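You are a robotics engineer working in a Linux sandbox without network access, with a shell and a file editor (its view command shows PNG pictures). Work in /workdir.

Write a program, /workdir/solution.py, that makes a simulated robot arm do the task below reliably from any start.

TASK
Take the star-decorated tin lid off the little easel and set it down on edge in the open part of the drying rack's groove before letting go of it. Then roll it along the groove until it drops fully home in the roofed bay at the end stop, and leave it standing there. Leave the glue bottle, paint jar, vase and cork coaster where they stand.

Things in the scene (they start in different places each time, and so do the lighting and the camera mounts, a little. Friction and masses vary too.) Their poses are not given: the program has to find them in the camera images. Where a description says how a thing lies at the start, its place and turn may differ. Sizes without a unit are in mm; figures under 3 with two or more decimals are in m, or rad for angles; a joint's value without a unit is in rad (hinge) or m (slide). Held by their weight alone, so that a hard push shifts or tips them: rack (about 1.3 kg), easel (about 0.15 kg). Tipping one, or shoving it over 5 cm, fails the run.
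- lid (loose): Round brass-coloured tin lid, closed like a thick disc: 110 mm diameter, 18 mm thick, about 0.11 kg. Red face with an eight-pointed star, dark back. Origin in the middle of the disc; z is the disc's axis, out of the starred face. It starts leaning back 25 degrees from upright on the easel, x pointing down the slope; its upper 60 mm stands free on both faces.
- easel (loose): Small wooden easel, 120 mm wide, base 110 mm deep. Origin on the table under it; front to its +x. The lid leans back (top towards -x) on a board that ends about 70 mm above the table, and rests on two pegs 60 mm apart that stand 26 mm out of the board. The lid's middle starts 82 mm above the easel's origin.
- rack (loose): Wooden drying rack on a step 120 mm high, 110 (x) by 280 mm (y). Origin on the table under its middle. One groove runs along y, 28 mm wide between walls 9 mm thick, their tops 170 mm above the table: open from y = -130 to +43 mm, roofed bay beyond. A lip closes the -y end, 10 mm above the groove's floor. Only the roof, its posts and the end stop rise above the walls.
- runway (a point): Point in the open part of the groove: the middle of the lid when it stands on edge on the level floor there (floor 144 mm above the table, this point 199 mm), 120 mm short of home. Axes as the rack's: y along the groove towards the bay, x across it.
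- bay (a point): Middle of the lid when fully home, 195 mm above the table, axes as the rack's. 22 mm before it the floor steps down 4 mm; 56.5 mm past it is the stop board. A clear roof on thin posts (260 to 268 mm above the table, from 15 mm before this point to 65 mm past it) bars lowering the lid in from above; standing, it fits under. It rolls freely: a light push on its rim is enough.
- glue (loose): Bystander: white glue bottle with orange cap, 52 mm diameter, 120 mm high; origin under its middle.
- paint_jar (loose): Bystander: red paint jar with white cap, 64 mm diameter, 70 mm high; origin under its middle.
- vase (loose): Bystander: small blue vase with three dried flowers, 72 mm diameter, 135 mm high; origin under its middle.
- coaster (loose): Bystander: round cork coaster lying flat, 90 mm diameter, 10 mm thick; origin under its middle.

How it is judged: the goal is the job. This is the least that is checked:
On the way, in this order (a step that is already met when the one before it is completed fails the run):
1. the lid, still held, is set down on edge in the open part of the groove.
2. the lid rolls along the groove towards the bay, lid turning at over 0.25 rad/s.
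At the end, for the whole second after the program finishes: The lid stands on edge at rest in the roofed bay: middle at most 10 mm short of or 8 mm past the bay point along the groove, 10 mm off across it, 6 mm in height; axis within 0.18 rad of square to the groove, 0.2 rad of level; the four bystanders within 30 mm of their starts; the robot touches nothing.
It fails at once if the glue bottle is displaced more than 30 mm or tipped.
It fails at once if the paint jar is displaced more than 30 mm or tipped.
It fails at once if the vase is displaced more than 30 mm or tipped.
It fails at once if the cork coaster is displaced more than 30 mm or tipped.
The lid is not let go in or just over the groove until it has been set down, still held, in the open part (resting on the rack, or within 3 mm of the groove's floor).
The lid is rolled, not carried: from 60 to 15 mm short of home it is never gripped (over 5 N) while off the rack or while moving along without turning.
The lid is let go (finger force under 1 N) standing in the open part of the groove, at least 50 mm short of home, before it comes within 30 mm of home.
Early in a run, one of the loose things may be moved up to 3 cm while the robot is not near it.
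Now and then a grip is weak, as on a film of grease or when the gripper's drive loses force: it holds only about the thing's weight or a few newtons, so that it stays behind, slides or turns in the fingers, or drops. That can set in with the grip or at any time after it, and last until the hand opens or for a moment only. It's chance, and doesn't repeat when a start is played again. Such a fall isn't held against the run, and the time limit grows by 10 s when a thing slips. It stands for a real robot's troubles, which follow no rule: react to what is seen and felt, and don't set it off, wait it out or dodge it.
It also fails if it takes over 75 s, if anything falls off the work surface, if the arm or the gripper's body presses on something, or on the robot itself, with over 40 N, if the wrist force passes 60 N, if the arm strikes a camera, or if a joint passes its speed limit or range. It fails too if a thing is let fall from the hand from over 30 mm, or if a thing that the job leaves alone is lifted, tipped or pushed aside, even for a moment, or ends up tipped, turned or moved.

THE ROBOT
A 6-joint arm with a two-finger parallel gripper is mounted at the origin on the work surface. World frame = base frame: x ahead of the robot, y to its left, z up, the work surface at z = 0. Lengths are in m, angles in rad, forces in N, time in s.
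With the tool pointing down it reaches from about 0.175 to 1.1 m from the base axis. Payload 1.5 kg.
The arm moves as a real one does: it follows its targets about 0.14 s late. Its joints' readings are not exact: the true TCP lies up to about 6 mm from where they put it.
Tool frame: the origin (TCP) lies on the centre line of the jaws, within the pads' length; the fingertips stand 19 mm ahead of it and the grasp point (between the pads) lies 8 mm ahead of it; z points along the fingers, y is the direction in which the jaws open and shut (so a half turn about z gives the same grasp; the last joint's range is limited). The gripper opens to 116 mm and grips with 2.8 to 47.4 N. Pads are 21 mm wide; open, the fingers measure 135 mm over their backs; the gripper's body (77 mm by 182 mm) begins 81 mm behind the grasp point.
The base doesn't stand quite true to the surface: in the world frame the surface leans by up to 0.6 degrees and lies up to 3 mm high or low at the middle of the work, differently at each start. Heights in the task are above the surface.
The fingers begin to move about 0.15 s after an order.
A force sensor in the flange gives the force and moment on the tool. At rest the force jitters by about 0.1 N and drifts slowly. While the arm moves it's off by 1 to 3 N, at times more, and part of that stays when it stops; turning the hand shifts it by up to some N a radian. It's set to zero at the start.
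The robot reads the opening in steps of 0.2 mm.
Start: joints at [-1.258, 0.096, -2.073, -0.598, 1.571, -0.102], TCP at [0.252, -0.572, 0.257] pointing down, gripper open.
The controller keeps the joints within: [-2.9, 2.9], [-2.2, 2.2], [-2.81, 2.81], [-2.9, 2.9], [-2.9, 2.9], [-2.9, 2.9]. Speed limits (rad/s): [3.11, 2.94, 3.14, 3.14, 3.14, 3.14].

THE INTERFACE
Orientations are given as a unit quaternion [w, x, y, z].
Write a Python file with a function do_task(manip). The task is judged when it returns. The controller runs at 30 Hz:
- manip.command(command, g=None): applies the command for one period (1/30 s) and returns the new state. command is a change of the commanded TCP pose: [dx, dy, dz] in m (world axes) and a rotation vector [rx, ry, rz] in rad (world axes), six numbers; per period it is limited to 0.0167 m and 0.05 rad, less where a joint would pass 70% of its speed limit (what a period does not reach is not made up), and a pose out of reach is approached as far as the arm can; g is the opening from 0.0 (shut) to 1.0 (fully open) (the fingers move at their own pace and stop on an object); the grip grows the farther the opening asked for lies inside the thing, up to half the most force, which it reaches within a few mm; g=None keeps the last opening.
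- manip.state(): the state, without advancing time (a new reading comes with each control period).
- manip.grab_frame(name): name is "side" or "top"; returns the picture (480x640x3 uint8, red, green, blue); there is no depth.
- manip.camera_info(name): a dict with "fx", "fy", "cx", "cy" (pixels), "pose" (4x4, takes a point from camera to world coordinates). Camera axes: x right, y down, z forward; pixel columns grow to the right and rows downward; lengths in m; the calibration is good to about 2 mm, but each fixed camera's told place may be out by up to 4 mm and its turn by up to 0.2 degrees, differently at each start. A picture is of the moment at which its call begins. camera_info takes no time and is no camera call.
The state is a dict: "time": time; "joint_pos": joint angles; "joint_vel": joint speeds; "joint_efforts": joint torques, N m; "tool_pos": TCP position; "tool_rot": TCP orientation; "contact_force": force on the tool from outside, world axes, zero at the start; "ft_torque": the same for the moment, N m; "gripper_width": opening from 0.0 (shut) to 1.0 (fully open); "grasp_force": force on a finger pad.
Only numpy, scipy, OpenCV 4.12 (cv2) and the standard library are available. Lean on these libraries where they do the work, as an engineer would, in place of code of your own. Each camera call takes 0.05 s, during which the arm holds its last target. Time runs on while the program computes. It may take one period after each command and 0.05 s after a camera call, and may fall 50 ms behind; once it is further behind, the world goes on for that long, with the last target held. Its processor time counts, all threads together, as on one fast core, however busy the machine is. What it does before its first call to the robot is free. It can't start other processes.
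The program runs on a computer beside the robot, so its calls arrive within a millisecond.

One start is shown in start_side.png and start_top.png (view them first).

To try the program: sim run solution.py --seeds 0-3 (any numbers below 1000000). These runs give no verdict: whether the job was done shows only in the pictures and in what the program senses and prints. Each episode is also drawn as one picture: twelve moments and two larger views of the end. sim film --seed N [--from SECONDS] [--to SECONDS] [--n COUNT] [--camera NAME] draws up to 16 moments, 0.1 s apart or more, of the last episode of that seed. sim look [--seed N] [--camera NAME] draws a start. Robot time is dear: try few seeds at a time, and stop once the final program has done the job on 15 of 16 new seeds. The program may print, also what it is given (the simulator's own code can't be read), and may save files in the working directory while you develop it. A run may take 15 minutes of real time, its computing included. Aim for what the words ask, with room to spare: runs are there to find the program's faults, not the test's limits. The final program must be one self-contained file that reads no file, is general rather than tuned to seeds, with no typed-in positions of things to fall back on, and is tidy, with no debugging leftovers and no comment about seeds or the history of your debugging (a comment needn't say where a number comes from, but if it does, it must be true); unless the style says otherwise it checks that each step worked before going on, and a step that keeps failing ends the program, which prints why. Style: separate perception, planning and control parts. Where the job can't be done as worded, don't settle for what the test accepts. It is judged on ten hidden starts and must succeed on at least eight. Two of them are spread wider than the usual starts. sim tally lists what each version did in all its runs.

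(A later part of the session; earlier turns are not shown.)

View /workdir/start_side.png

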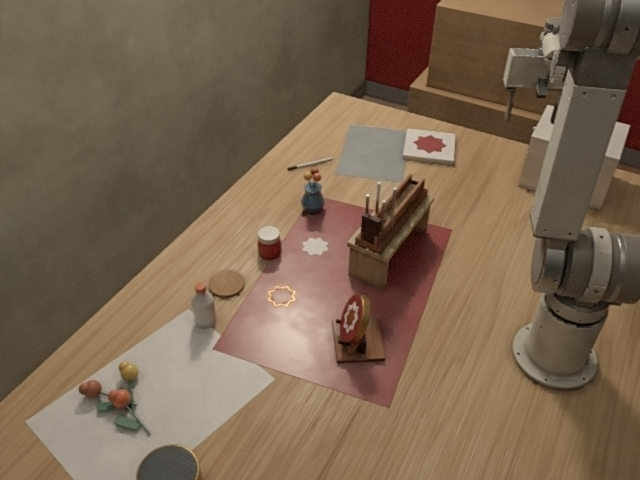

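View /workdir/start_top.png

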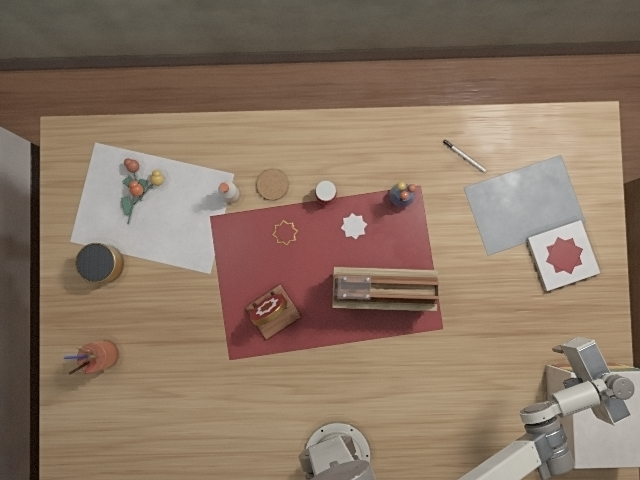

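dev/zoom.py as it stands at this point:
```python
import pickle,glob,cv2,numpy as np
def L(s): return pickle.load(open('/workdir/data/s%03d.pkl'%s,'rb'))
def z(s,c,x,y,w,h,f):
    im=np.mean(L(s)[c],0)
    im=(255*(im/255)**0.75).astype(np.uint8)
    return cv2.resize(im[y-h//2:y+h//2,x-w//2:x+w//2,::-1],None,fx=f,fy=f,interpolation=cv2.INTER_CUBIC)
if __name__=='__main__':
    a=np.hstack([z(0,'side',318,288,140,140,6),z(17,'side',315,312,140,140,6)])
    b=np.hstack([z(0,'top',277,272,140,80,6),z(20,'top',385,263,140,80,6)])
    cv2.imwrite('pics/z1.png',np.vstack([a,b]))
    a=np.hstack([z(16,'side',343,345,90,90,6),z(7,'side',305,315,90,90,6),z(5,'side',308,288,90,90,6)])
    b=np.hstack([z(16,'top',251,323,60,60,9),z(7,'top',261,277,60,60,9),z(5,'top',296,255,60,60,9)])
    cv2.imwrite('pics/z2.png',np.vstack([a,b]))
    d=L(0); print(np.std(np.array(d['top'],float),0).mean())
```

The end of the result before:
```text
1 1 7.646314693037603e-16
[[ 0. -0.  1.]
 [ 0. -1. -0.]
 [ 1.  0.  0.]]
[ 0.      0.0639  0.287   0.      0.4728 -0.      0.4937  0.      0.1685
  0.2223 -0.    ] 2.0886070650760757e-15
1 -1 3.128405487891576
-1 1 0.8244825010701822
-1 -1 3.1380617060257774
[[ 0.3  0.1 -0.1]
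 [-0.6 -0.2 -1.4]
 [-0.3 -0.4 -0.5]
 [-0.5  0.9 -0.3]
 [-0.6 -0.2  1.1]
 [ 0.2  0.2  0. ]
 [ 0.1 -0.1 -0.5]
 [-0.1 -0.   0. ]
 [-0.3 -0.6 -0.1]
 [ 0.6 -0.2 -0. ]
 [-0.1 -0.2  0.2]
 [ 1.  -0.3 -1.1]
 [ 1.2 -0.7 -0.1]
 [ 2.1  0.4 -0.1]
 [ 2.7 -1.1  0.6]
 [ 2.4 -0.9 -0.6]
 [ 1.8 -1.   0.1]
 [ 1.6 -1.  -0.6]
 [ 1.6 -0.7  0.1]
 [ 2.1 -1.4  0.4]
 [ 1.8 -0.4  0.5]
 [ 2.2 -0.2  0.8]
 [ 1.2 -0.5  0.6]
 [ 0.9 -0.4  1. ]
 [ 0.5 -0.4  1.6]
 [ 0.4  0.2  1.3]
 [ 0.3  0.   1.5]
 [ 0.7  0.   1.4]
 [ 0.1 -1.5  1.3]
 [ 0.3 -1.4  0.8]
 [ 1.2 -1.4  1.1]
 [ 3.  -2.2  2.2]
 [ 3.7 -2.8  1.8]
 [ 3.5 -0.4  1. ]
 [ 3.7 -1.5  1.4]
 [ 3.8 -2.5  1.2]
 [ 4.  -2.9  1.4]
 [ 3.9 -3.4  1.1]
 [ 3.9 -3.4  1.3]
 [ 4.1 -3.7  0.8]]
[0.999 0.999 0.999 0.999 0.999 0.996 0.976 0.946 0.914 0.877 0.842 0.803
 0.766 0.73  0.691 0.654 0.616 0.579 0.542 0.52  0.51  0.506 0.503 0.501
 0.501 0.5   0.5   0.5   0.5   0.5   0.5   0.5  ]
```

```bash
cd /workdir; cat > dev/p1.py <<'E'
"""Stand the tin lid in the drying rack's groove and roll it home.

Perception fits wire-frame models to the edges in the two camera pictures, planning turns the
poses found into reachable, collision-free hand poses, and control carries them out while it
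watches the grip and the wrist force. Poses are 4x4 matrices; lengths are in metres.
"""
import itertools

import cv2
import numpy as np
from scipy.ndimage import maximum_filter
from scipy.spatial.transform import Rotation

cv2.setNumThreads(1)

# ======================================================================================
# Geometry
# ======================================================================================

MM = 1e-3
UP = np.array([0.0, 0.0, 1.0])
LID_RADIUS, LID_THICKNESS = 55 * MM, 18 * MM
LID_LEAN = np.radians(25)
FLOOR_Z, WALL_TOP_Z = 144 * MM, 170 * MM
BAY_Y = 65 * MM
RUNWAY_Y = BAY_Y - 120 * MM
ROLLING_Z, BAY_Z = FLOOR_Z + LID_RADIUS, 195 * MM
MAX_OPENING = 116 * MM
GRASP_AHEAD, TIP_AHEAD, PAD_WIDTH = 8 * MM, 19 * MM, 21 * MM


class TaskError(Exception):
    """A step could not be done."""


def pose(position=(0, 0, 0), turn=(0, 0, 0)):
    """Pose from a position and a rotation vector."""
    matrix = np.eye(4)
    matrix[:3, :3] = Rotation.from_rotvec(turn).as_matrix()
    matrix[:3, 3] = position
    return matrix


def frame(position, y_axis, z_axis):
    """Pose from a position and two perpendicular unit axes."""
    matrix = np.eye(4)
    matrix[:3] = np.column_stack([np.cross(y_axis, z_axis), y_axis, z_axis, position])
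    return matrix


def moved(matrix, shift):
    """The pose shifted along the world axes."""
    result = matrix.copy()
    result[:3, 3] += shift
    return result


def apply(matrix, points):
    return np.asarray(points) @ matrix[:3, :3].T + matrix[:3, 3]


def local(matrix, points):
    return (np.asarray(points) - matrix[:3, 3]) @ matrix[:3, :3]


def unit(vector):
    return vector / np.linalg.norm(vector, axis=-1, keepdims=True)


def turn_between(start, end):
    """World rotation vector that takes one pose's orientation to another's."""
    return Rotation.from_matrix(end[:3, :3] @ start[:3, :3].T).as_rotvec()


def grid(*axes):
    return np.stack(np.meshgrid(*axes, indexing="ij"), -1).reshape(-1, len(axes))


class Boxes:
    """A solid of axis-aligned boxes, each given as (x0, x1, y0, y1, z0, z1) in mm.

    The edges of `drawn` are looked for in pictures, `opaque` boxes only hide things, and
    `clear` boxes only stand in the way.
    """

    def __init__(self, drawn, opaque=(), clear=(), spacing=7 * MM):
        limits = np.array([*drawn, *opaque, *clear], float).reshape(-1, 3, 2) * MM
        self.low, self.high = limits[..., 0], limits[..., 1]
        self.solid = len(drawn) + len(opaque)
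        points, tangents = [np.empty((0, 3))], [np.empty((0, 3))]
        for box, axis in itertools.product(limits[:len(drawn)], range(3)):
            count = int(np.ptp(box[axis]) / spacing)
            if count >= 2:
                spans = list(box)
                spans[axis] = box[axis, 0] + np.ptp(box[axis]) * (np.arange(count) + 0.5) / count
                points.append(grid(*spans))
                tangents.append(np.tile(np.eye(3)[axis], (4 * count, 1)))
        self.points, self.tangents = np.vstack(points), np.vstack(tangents)

    def hides(self, points, eye):
        """Which points the solid hides from the eye (all in the solid's frame)."""
        inverse = 1 / (eye - points + 1e-12)[:, None]
        first = (self.low[:self.solid] + 0.2 * MM - points[:, None]) * inverse
        second = (self.high[:self.solid] - 0.2 * MM - points[:, None]) * inverse
        enter, leave = np.minimum(first, second).max(-1), np.maximum(first, second).min(-1)
        return (leave > np.maximum(enter, 0)).any(-1)

    def distance(self, points):
        gaps = np.maximum(self.low - points[:, None], points[:, None] - self.high)
        return np.linalg.norm(np.maximum(gaps, 0), axis=-1).min(-1)


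class Disc:
    """A cylinder about z, centred on its origin, whose two rims are looked for in pictures."""

    def __init__(self, radius, thickness, count=64):
        self.radius, self.half = radius, thickness / 2
        angle, height = grid(np.arange(count) * 2 * np.pi / count, [-self.half, self.half]).T
        self.points = np.column_stack([radius * np.cos(angle), radius * np.sin(angle), height])
        self.tangents = np.column_stack([-np.sin(angle), np.cos(angle), 0 * angle])

    def hides(self, points, eye):
        ray = eye - points + 1e-12
        faces = (np.array([[-1], [1]]) * (self.half - 0.2 * MM) - points[:, 2]) / ray[:, 2]
        a = (ray[:, :2] ** 2).sum(1)
        b = (ray[:, :2] * points[:, :2]).sum(1)
        c = (points[:, :2] ** 2).sum(1) - (self.radius - 0.2 * MM) ** 2
        root = np.sqrt(np.maximum(b * b - a * c, 0))
        enter = np.maximum(faces.min(0), (-b - root) / a)
        leave = np.minimum(faces.max(0), (-b + root) / a)
        return leave > np.maximum(enter, 0)

    def distance(self, points):
        radial = np.linalg.norm(points[:, :2], axis=1) - self.radius
        return np.hypot(np.maximum(radial, 0), np.maximum(np.abs(points[:, 2]) - self.half, 0))


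LID = Disc(LID_RADIUS, LID_THICKNESS)
RACK = Boxes(
    drawn=[(-55, 55, -140, 140, 108, 120),                                       # step
           (-50, 50, -133, -117, 0, 108), (-50, 50, 117, 133, 0, 108),           # legs
           (-35, 35, -136, 136, 120, 140),                                       # plinth
           (-23, -14, -136, 122, 140, 170), (14, 23, -136, 122, 140, 170),       # walls
           (-23, 23, 122, 132, 140, 225)],                                       # stop board
    opaque=[(-14, 14, -136, 43, 140, 144)],                                      # floor
    clear=[(-34, 34, 50, 130, 170, 268)])                                        # roof and posts
EASEL = Boxes(drawn=[(-70, 40, -60, 60, 0, 8)],
              opaque=[(-25, 0, -50, 50, 8, 60)])
LID_ON_EASEL = pose((0, 0, 82 * MM), (0, np.pi / 2 - LID_LEAN, 0))

# ======================================================================================
# Perception
# ======================================================================================

ORIENTATIONS = 12


class View:
    """One camera's picture with its edge maps."""

    def __init__(self, picture, info):
        self.picture = picture
        self.pose = np.array(info["pose"])
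        self.focal = np.array([info["fx"], info["fy"]])
        self.centre = np.array([info["cx"], info["cy"]])
        self.shift = np.zeros(2)
        log = np.log(cv2.GaussianBlur(picture, (0, 0), 0.5) + 12)
        grey = log.mean(-1, keepdims=True)
        colour = grey + 2.5 * (log - grey)
        gx, gy = (cv2.Scharr(colour, -1, *order, scale=1 / 32) for order in ((1, 0), (0, 1)))
        self.tensor = np.dstack([np.einsum("ijk,ijk->ij", a, b)
                                 for a, b in ((gx, gx), (gx, gy), (gy, gy))])
        self._oriented = None

    @property
    def oriented(self):
        """Per edge orientation, a map from 0 to 1 of how much each pixel is on such an edge."""
        if self._oriented is None:
            xx, xy, yy = cv2.split(self.tensor)
            energy = xx + yy
            scale = np.sqrt(energy) / (np.sqrt(energy) + 0.06) / (energy + 1e-9)
            maps = []
            for angle in np.arange(ORIENTATIONS) * 2 * np.pi / ORIENTATIONS:
                along = np.maximum((xx - yy) * float(np.cos(angle)) + xy * float(2 * np.sin(angle)), 0)
                raw = along * along * scale / (energy + 1e-9)
                maps.append(cv2.GaussianBlur(raw, (0, 0), 0.7) - 0.5 * cv2.blur(raw, (9, 9)))
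            self._oriented = maps
        return self._oriented

    def project(self, points):
        seen = local(self.pose, points)
        return seen[..., :2] / seen[..., 2:] * self.focal + self.centre + self.shift

    def on_plane(self, pixels, height):
        """The points at a given height that show at the pixels."""
        flat = (np.asarray(pixels) - self.centre - self.shift) / self.focal
        rays = np.concatenate([flat, np.ones_like(flat[..., :1])], -1) @ self.pose[:3, :3].T
        return self.pose[:3, 3] + rays * (height - self.pose[2, 3]) / rays[..., 2:]

    def outline(self, parts, others=()):
        """Visible edge samples of the (solid, pose) parts: points, pixels and pixel normals."""
        points = np.vstack([apply(at, solid.points) for solid, at in parts])
        tangents = np.vstack([solid.tangents @ at[:3, :3].T for solid, at in parts])
        for solid, at in (*parts, *others):
            shown = ~solid.hides(local(at, points), local(at, self.pose[:3, 3]))
            points, tangents = points[shown], tangents[shown]
        pixels = self.project(points)
        along = self.project(points + tangents * MM) - pixels
        size = np.array(self.picture.shape[1::-1])
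        keep = ((pixels > 2) & (pixels < size - 3)).all(1) & (np.linalg.norm(along, axis=1) > 0.1)
        return points[keep], pixels[keep], unit(along[keep])[:, ::-1] * [1, -1]

    def match_map(self, pixels, normals, reach):
        """Summed edge match of an outline for each pixel shift up to `reach`."""
        total = np.zeros((2 * reach + 1, 2 * reach + 1), np.float32)
        bins = np.rint(np.arctan2(normals[:, 1], normals[:, 0]) / np.pi * ORIENTATIONS).astype(int)
        maps = self.oriented
        height, width = maps[0].shape
        for (u, v), which in zip(np.rint(pixels).astype(int).tolist(), (bins % ORIENTATIONS).tolist()):
            patch = maps[which][max(v - reach, 0):v + reach + 1, max(u - reach, 0):u + reach + 1]
            top, left = max(reach - v, 0), max(reach - u, 0)
            total[top:top + patch.shape[0], left:left + patch.shape[1]] += patch
        return total

    def edges_across(self, pixels, normals, reach=4.0, step=0.5):
        """Offsets and weights of the picture's edges along each sample's normal."""
        offsets = np.arange(-reach, reach + step, step)
        probes = (pixels[:, None] + normals[:, None] * offsets[:, None]).astype(np.float32)
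        xx, xy, yy = cv2.split(cv2.remap(self.tensor, probes, None, cv2.INTER_CUBIC))
        nx, ny = normals[:, :1], normals[:, 1:]
        across = np.sqrt(np.maximum(xx * nx * nx + 2 * xy * nx * ny + yy * ny * ny, 1e-12))
        aligned = np.clip(across ** 2 / np.maximum(xx + yy, 1e-9), 0, 1)[:, 1:-1] ** 4
        before, here, after = across[:, :-2], across[:, 1:-1], across[:, 2:]
        peak = (here > before) & (here >= after)
        fine = np.where(peak, (after - before) / np.maximum(2 * (2 * here - before - after), 1e-9), 0)
        return offsets[1:-1] + step * fine, peak * aligned * here ** 2 / (here ** 2 + 0.03 ** 2)


def placed(parts, at):
    return [(solid, at @ inner) for solid, inner in parts]


def refine(views, parts, start, spread, others=(), shift_spread=None):
    """Pull a model onto the nearest edges. Returns its pose and, per view, the share matched.

    `spread` is how far the pose may be expected to change along and about its own axes.
    With `shift_spread` (pixels, per view) the views' calibration shifts are fitted as well.
    """
    shift_spread = np.zeros(len(views)) if shift_spread is None else shift_spread
    scale = np.r_[spread, np.repeat(shift_spread, 2)]
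    at, total = start, np.zeros(len(scale))
    for widths in ((1.6, 1.3, 1.0), (1.0, 0.8, 0.7), (0.6, 0.6, 0.6)):
        rows, offsets, weights, owner = [], [], [], []
        for index, view in enumerate(views):
            points, pixels, normals = view.outline(placed(parts, at), others)
            if not len(points):
                continue
            arms = points - at[:3, 3]
            motions = [np.broadcast_to(axis, arms.shape) for axis in at[:3, :3].T]
            motions += [np.cross(axis, arms) for axis in at[:3, :3].T]
            row = np.zeros((len(points), len(scale)))
            row[:, :6] = ((view.project(points + 1e-5 * np.array(motions)) - pixels) * normals).sum(-1).T / 1e-5
            row[:, 6 + 2 * index:8 + 2 * index] = normals
            offset, weight = view.edges_across(pixels, normals)
            rows.append(row * scale)
            offsets.append(offset)
            weights.append(weight)
            owner += [index] * len(points)
        if not rows:
            return at, np.zeros(len(views))
        rows, offsets, weights = np.vstack(rows), np.vstack(offsets), np.vstack(weights)
        step = np.zeros(len(scale))
        for width in np.repeat(widths, 2):
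            near = weights * np.exp(-0.5 * ((offsets - (rows @ step)[:, None]) / width) ** 2)
            share = near / (near.sum(1, keepdims=True) + 0.25)
            step = np.linalg.solve(rows.T @ (rows * share.sum(1)[:, None]) + np.eye(len(scale)),
                                   rows.T @ (share * offsets).sum(1) - total)
        total += step
        change = step * scale
        at = at @ pose(change[:3], change[3:6])
        for view, shift in zip(views, change[6:].reshape(-1, 2)):
            view.shift = view.shift + shift
    counts = np.bincount(owner, minlength=len(views))
    return at, np.bincount(owner, near.max(1), len(views)) / (counts + 10)


def slide(views, parts, start, shifts, others=()):
    """The best of the given world shifts of a model, and its match."""
    total, count = np.zeros(len(shifts)), 10
    for view in views:
        _, pixels, normals = view.outline(placed(parts, start), others)
        moves = view.project(start[:3, 3] + shifts) - view.project(start[:3, 3])
        reach = int(np.abs(moves).max()) + 2
        probes = (moves + reach).astype(np.float32)[None]
        total += cv2.remap(view.match_map(pixels, normals, reach), probes, None, cv2.INTER_LINEAR)[0]
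        count += len(pixels)
    return moved(start, shifts[total.argmax()]), total.max() / count


def span(reach, step):
    return np.arange(-round(reach / step), round(reach / step) + 1) * step


def scan_table(top, parts, height, turns, keep, others=()):
    """Likely poses, anywhere within reach, of a thing standing on the table."""
    found = []
    for x, y, turn in grid([0.35, 0.65], [-0.4, 0.0, 0.4], turns):
        at = pose((x, y, 0), UP * turn)
        _, pixels, normals = top.outline(placed(parts, at))
        reach = 80
        match = top.match_map(pixels[::2], normals[::2], reach) / len(pixels[::2])
        _, best, _, where = cv2.minMaxLoc(match)
        middle = np.array([x, y, height])
        shift = top.on_plane(top.project(middle) + where - reach, height) - middle
        found.append((best, moved(at, shift)))
    chosen = []
    for _, at in sorted(found, key=lambda item: -item[0]):
        if not any(np.linalg.norm(at[:3, 3] - other[:3, 3]) < 0.02 and at[:3, 0] @ other[:3, 0] > 0.98
                   for other in chosen):
            chosen.append(at)
            if len(chosen) == keep:
                break
    return chosen


ON_TABLE = np.array([0.01, 0.01, 0, 0.003, 0.003, 0.1])


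def fit_standing(views, parts, guess, reach, turn_reach, others=()):
    """Fit a thing standing on the table near a guess, and shift the side view to agree."""
    top, side = views
    shifts = grid(span(reach, 1.5 * MM), span(reach, 1.5 * MM), [0])
    tries = [slide([top], parts, guess @ pose(turn=UP * turn), shifts, others)
             for turn in span(turn_reach, 0.03)]
    at, _ = refine([top], parts, max(tries, key=lambda item: item[1])[0], ON_TABLE, others)
    side.shift = np.zeros(2)
    _, pixels, normals = side.outline(placed(parts, at), others)
    side.shift = np.array(cv2.minMaxLoc(side.match_map(pixels, normals, 8))[3]) - 8.0
    return refine(views, parts, at, ON_TABLE, others, shift_spread=[0, 3])


RACK_PARTS = [(RACK, np.eye(4))]
LID_PARTS = [(LID, np.eye(4))]
DISPLAY_PARTS = [(EASEL, np.eye(4)), (LID, LID_ON_EASEL)]
E
cat > dev/t1.py <<'E'
import sys,time,pickle; sys.path.insert(0,'dev')
from p1 import *
def views(d): return [View(np.mean(d[c],0).astype(np.float32),d[c+'_info']) for c in('top','side')]
def draw(v,parts,centre,others=(),w=150,f=3):
    u=v.project(centre).round()
    im=cv2.resize(cv2.getRectSubPix((255*(v.picture/255)**.75).astype(np.uint8)[...,::-1].copy(),(w+1,w+1),tuple(u)),None,fx=f,fy=f,interpolation=cv2.INTER_CUBIC)
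    for p in v.outline(parts,others)[1]:
        q=(p-u+w/2+.5)*f-.5; cv2.circle(im,tuple(int(round(x*16)) for x in q),14,(255,255,0),-1,cv2.LINE_AA,4)
    return im
def sheet(T,n,name):
    while len(T)%n:T.append(T[0]*0)
    cv2.imwrite('pics/'+name,np.vstack([np.hstack(T[i:i+n]) for i in range(0,len(T),n)]))
if __name__=='__main__':
  res={};T=[]
  for s in range(24):
    d=pickle.load(open('data/s%03d.pkl'%s,'rb'));t=time.process_time();V=views(d);out=[]
    oth=[]
    for parts,h,st in((RACK_PARTS,.14,.07),(DISPLAY_PARTS,.05,.12)):
        C=scan_table(V[0],parts,h,np.arange(-np.pi,np.pi,st),6)
        F=[fit_standing(V,parts,c,.015,.06,oth)+(V[1].shift,) for c in C]
        o=np.argsort([-f[1].sum() for f in F]);at,q,sh=F[o[0]]
        sec=[F[i][1].round(2) for i in o if np.abs(F[i][0]-at).max()>.03][:1]
        print(s,o[0],at[:2,3].round(3),round(np.arctan2(at[1,0],at[0,0]),2),q.round(2),sh.round(1),sec,round(time.process_time()-t,1),end=' | ')
        V[1].shift=sh;out.append((at,sh))
        if s<4:T+=[draw(v,placed(parts,at),at[:3,3]+UP*h,oth,*((150,3) if h>.1 else (75,6)))[:450,:450] for v in V]
        oth=placed(parts,at)
    print();res[s]=out
  pickle.dump(res,open('data/res.pkl','wb'));sheet(T,4,'t1.png')
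E
OMP_NUM_THREADS=1 python3 dev/t1.py
```

View /workdir/pics/t1.png

```text
0 0 [0.538 0.134] -0.29 [0.7  0.55] [2.8 1.2] [array([0.68, 0.53])] 3.8 | 0 1 [ 0.527 -0.254] 0.19 [0.52 0.36] [1.6 2.5] [array([0.79, 0.07])] 4.6 | 
1 0 [ 0.537 -0.121] 0.27 [0.71 0.53] [-0.4 -2.4] [array([0.7, 0.5])] 3.9 | 1 5 [ 0.572 -0.195] 0.26 [0.74 0.71] [-5.   6.5] [array([0.74, 0.42])] 4.9 | 
2 1 [0.594 0.213] -0.25 [0.63 0.48] [-0.6  1.2] [array([0.62, 0.46])] 3.7 | 2 0 [ 0.469 -0.084] -0.07 [0.53 0.45] [0.2 1.1] [array([0.72, 0.21])] 4.6 | 
3 0 [ 0.527 -0.244] 0.05 [0.63 0.46] [-0.   0.4] [array([0.6 , 0.43])] 3.9 | 3 0 [0.546 0.138] -0.69 [0.52 0.56] [0.8 1.7] [array([0.69, 0.15])] 4.8 | 
4 1 [0.65  0.191] -0.25 [0.56 0.49] [ 1.9 -0.3] [array([0.54, 0.48])] 4.1 | 4 4 [ 0.469 -0.188] -0.17 [0.59 0.45] [ 1.4 -1.3] [array([0.45, 0.3 ])] 5.0 | 
5 0 [ 0.477 -0.265] -0.13 [0.64 0.5 ] [-0.4  1.1] [array([0.62, 0.46])] 4.1 | 5 0 [0.59  0.082] -0.59 [0.54 0.45] [0.3 1.1] [array([0.45, 0.34])] 4.9 | 
6 4 [0.511 0.191] -0.08 [0.68 0.46] [-1.1 -0.5] [array([0.65, 0.44])] 3.8 | 6 1 [ 0.518 -0.201] 0.12 [0.55 0.45] [-0.8 -0.8] [array([0.71, 0.12])] 4.7 | 
7 0 [ 0.397 -0.246] -0.16 [0.63 0.48] [0.3 1.4] [array([0.61, 0.43])] 3.9 | 7 0 [ 0.428 -0.177] -0.17 [0.77 0.27] [-1.5  2.5] [array([0.71, 0.28])] 4.8 | 
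8 2 [0.412 0.178] 0.17 [0.61 0.44] [ 1.2 -0.8] [array([0.6 , 0.42])] 4.0 | 8 3 [0.425 0.197] 0.17 [0.73 0.66] [-0.9 -8.7] [array([0.75, 0.6 ])] 4.8 | 
9 0 [ 0.541 -0.097] 0.17 [0.67 0.44] [0.4 3.4] [array([0.66, 0.41])] 3.8 | 9 0 [0.453 0.153] 0.42 [0.55 0.53] [0.7 4.1] [array([0.76, 0.25])] 4.6 | 
10 0 [0.489 0.149] -0.21 [0.64 0.49] [0.7 2. ] [array([0.61, 0.49])] 3.6 | 10 0 [ 0.469 -0.112] 0.48 [0.6  0.42] [0.3 2. ] [array([0.73, 0.11])] 4.4 | 
11 1 [0.587 0.172] -0.28 [0.61 0.52] [-3.5 -0. ] [array([0.6 , 0.49])] 3.7 | 11 0 [ 0.487 -0.23 ] -0.7 [0.45 0.44] [-3.6  0.2] [array([0.61, 0.15])] 4.5 | 
12 0 [ 0.426 -0.135] -0.19 [0.62 0.48] [-0.6 -1.6] [array([0.62, 0.45])] 3.9 | 12 2 [ 0.423 -0.056] 2.95 [0.76 0.26] [10.8  2.5] [array([0.51, 0.46])] 4.8 | 
13 0 [ 0.516 -0.27 ] -0.14 [0.64 0.53] [ 4.9 -0.5] [array([0.61, 0.5 ])] 3.9 | 13 3 [0.566 0.267] -0.28 [0.44 0.49] [ 6.4 -0.5] [array([0.6 , 0.21])] 4.8 | 
14 0 [ 0.594 -0.083] 0.22 [0.7  0.44] [-1.1 -1. ] [array([0.69, 0.4 ])] 4.0 | 14 1 [ 0.565 -0.007] -2.93 [0.71 0.29] [-1.  -5.2] [array([0.5 , 0.44])] 4.8 | 
15 2 [0.469 0.174] -0.27 [0.63 0.56] [1.  1.2] [array([0.6 , 0.53])] 3.6 | 15 0 [0.465 0.092] -0.27 [0.75 0.13] [-8.4 -5. ] [array([0.43, 0.42])] 4.4 | 
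16 0 [ 0.602 -0.302] -0.09 [0.57 0.49] [-2.1 -1.6] [array([0.55, 0.45])] 4.0 | 16 0 [0.42  0.243] 0.61 [0.62 0.51] [-3.  -1.8] [array([0.48, 0.39])] 4.9 | 
17 0 [0.472 0.216] -0.08 [0.62 0.53] [-1.3 -4.1] [array([0.6 , 0.51])] 4.4 | 17 0 [ 0.467 -0.069] 0.36 [0.57 0.47] [-1.1 -3.4] [array([0.43, 0.3 ])] 5.2 | 
18 1 [ 0.532 -0.094] -0.25 [0.63 0.45] [-0.4  1.2] [array([0.62, 0.43])] 4.3 | 18 3 [0.529 0.182] 0.32 [0.58 0.48] [0.6 0.5] [array([0.44, 0.38])] 5.3 | 
19 1 [ 0.523 -0.134] -0.26 [0.63 0.52] [0.9 1.1] [array([0.64, 0.49])] 4.5 | 19 1 [ 0.561 -0.06 ] -0.26 [0.78 0.33] [5.9 3.1] [array([0.78, 0.27])] 5.4 | 
20 0 [ 0.545 -0.169] 0.01 [0.7  0.39] [-2.2 -0.6] [array([0.7 , 0.36])] 3.9 | 20 2 [ 0.56  -0.094] 0.02 [0.81 0.25] [-8.6 -1.5] [array([0.74, 0.28])] 4.8 | 
21 1 [0.514 0.13 ] -0.25 [0.65 0.54] [4.5 0.1] [array([0.61, 0.52])] 4.6 | 21 4 [ 0.597 -0.161] -0.23 [0.55 0.47] [3.7 0.9] [array([0.6 , 0.11])] 5.5 | 
22 0 [ 0.428 -0.117] 0.09 [0.69 0.45] [0.3 0.5] [array([0.68, 0.41])] 3.8 | 22 2 [ 0.438 -0.035] 0.11 [0.77 0.33] [-1.5 -0.4] [array([0.77, 0.29])] 4.6 | 
23 1 [0.565 0.283] -0.23 [0.67 0.58] [0.6 0.5] [array([0.65, 0.56])] 3.8 | 23 0 [0.562 0.209] -0.22 [0.75 0.22] [-6.5  4.1] [array([0.51, 0.42])] 4.7 |
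```

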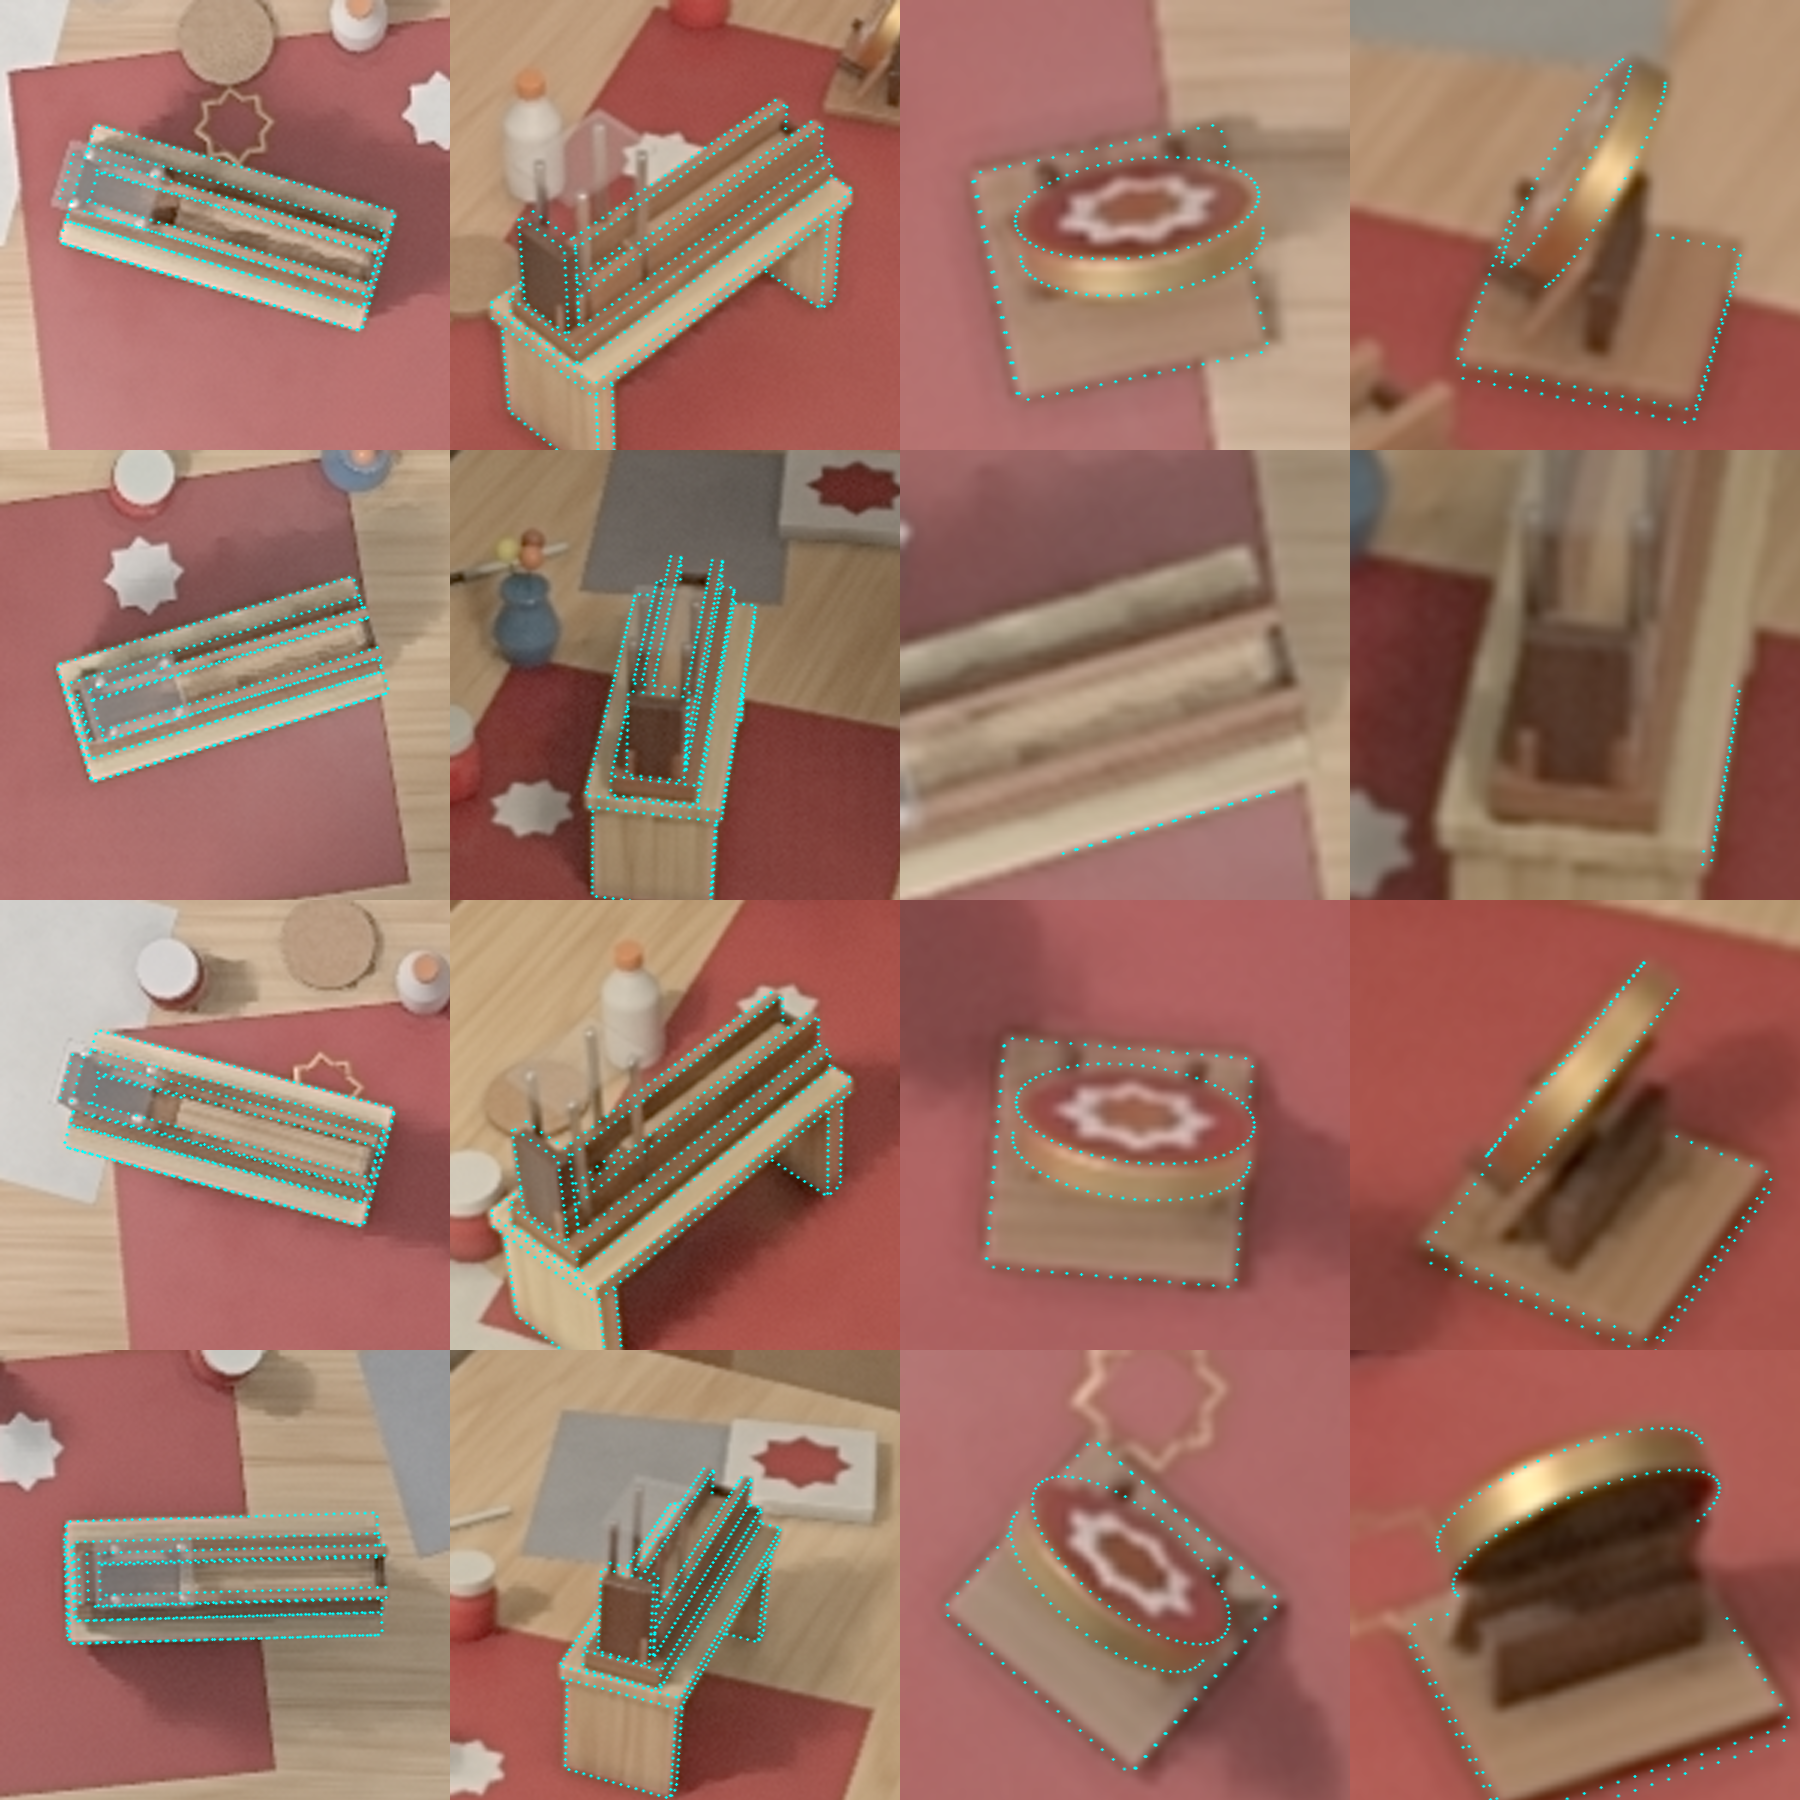

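```bash
cd /workdir; cat > dev/t2.py <<'E'
import sys,time,pickle; sys.path.insert(0,'dev')
from t1 import *
res=pickle.load(open('data/res.pkl','rb'))
VV={s:views(pickle.load(open('data/s%03d.pkl'%s,'rb'))) for s in range(24)}
def rack(p): 
    g=p
    return [(Boxes([(-55,55,-140,140,g['st'],120),(-g['lx'],g['lx'],-g['lo'],-g['li'],0,g['st']),(-g['lx'],g['lx'],g['li'],g['lo'],0,g['st']),(-g['px'],g['px'],g['p0'],g['p1'],120,g['pz']),(-23,-14,g['w0'],g['w1'],g['pz'],170),(14,23,g['w0'],g['w1'],g['pz'],170),(-g['sx'],g['sx'],g['s0'],g['s1'],g['pz'],g['sz']),(-14,14,g['w0'],g['f1'],g['pz'],144)]),np.eye(4))]
def easel(g):
    return [(Boxes([(g['x0'],g['x1'],-60,60,0,g['t'])],[(-25,0,-50,50,8,60)]),np.eye(4)),(Disc(g['R']*MM,g['T']*MM),pose((0,0,g['z']*MM),(0,np.pi/2-np.radians(g['lean']),0)))]
for k,mk,p,S in((0,rack,dict(st=108,lx=50,lo=133,li=117,px=35,p0=-136,p1=136,pz=140,w0=-136,w1=122,sx=23,s0=122,s1=132,sz=225,f1=43),range(24)),(1,easel,dict(x0=-70,x1=40,t=8,R=55,T=18,z=82,lean=25),[0,2,3,4,5,6,9,10,11,13,16,17,18,21])):
  for it in range(3):
    for s in S:
        V=VV[s];at,sh=res[s][k];V[1].shift=sh
        at,q=refine(V,mk(p),at,ON_TABLE,shift_spread=[0,3]);res[s][k]=(at,V[1].shift)
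    def sc(p):
        P=mk(p);t=0
        for s in S:
          for v in VV[s]:
            _,px,n=v.outline(placed(P,res[s][k][0]));o,w=v.edges_across(px,n);t+=(w*np.exp(-.5*(o/.5)**2)).max(1).mean()
        return t/len(S)/2
    for n in p:
        ds=[-4,-2,-1,0,1,2,4];v=[sc({**p,n:p[n]+d}) for d in ds];p[n]+=ds[np.argmax(v)]
    print(p,max(v))
# mean rectified top view
T=[]
for z in(.144,.268):
  acc=0
  for s in range(24):
    g=grid(np.arange(70,-70,-.2),np.arange(160,-160,-.2),[z*1000])*MM
    acc=acc+cv2.remap(VV[s][0].picture,VV[s][0].project(apply(res[s][0][0],g)).reshape(700,1600,2).astype(np.float32),None,cv2.INTER_CUBIC)/24
  T.append(np.clip(acc[...,::-1]*1.4,0,255).astype(np.uint8))
sheet(T,1,'t2.png')
E
OMP_NUM_THREADS=1 python3 dev/t2.py
```

View /workdir/pics/t2.png

```text
{'st': 106, 'lx': 50, 'lo': 133, 'li': 116, 'px': 35, 'p0': -134, 'p1': 135, 'pz': 139, 'w0': -135, 'w1': 118, 'sx': 23, 's0': 118, 's1': 132, 'sz': 223, 'f1': 42} 0.5401900259332134
{'st': 106, 'lx': 50, 'lo': 133, 'li': 116, 'px': 35, 'p0': -134, 'p1': 134, 'pz': 138, 'w0': -135, 'w1': 114, 'sx': 23, 's0': 118, 's1': 132, 'sz': 222, 'f1': 42} 0.5466334330180541
{'st': 106, 'lx': 50, 'lo': 133, 'li': 116, 'px': 35, 'p0': -134, 'p1': 134, 'pz': 138, 'w0': -135, 'w1': 110, 'sx': 23, 's0': 118, 's1': 132, 'sz': 222, 'f1': 42} 0.5483998559669573
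{'x0': -69, 'x1': 41, 't': 9, 'R': 55, 'T': 19, 'z': 81, 'lean': 25} 0.5121176503959914
{'x0': -68, 'x1': 41, 't': 10, 'R': 54, 'T': 19, 'z': 80, 'lean': 25} 0.5600548960077817
{'x0': -68, 'x1': 41, 't': 10, 'R': 53, 'T': 19, 'z': 80, 'lean': 25} 0.5787986428698052
```

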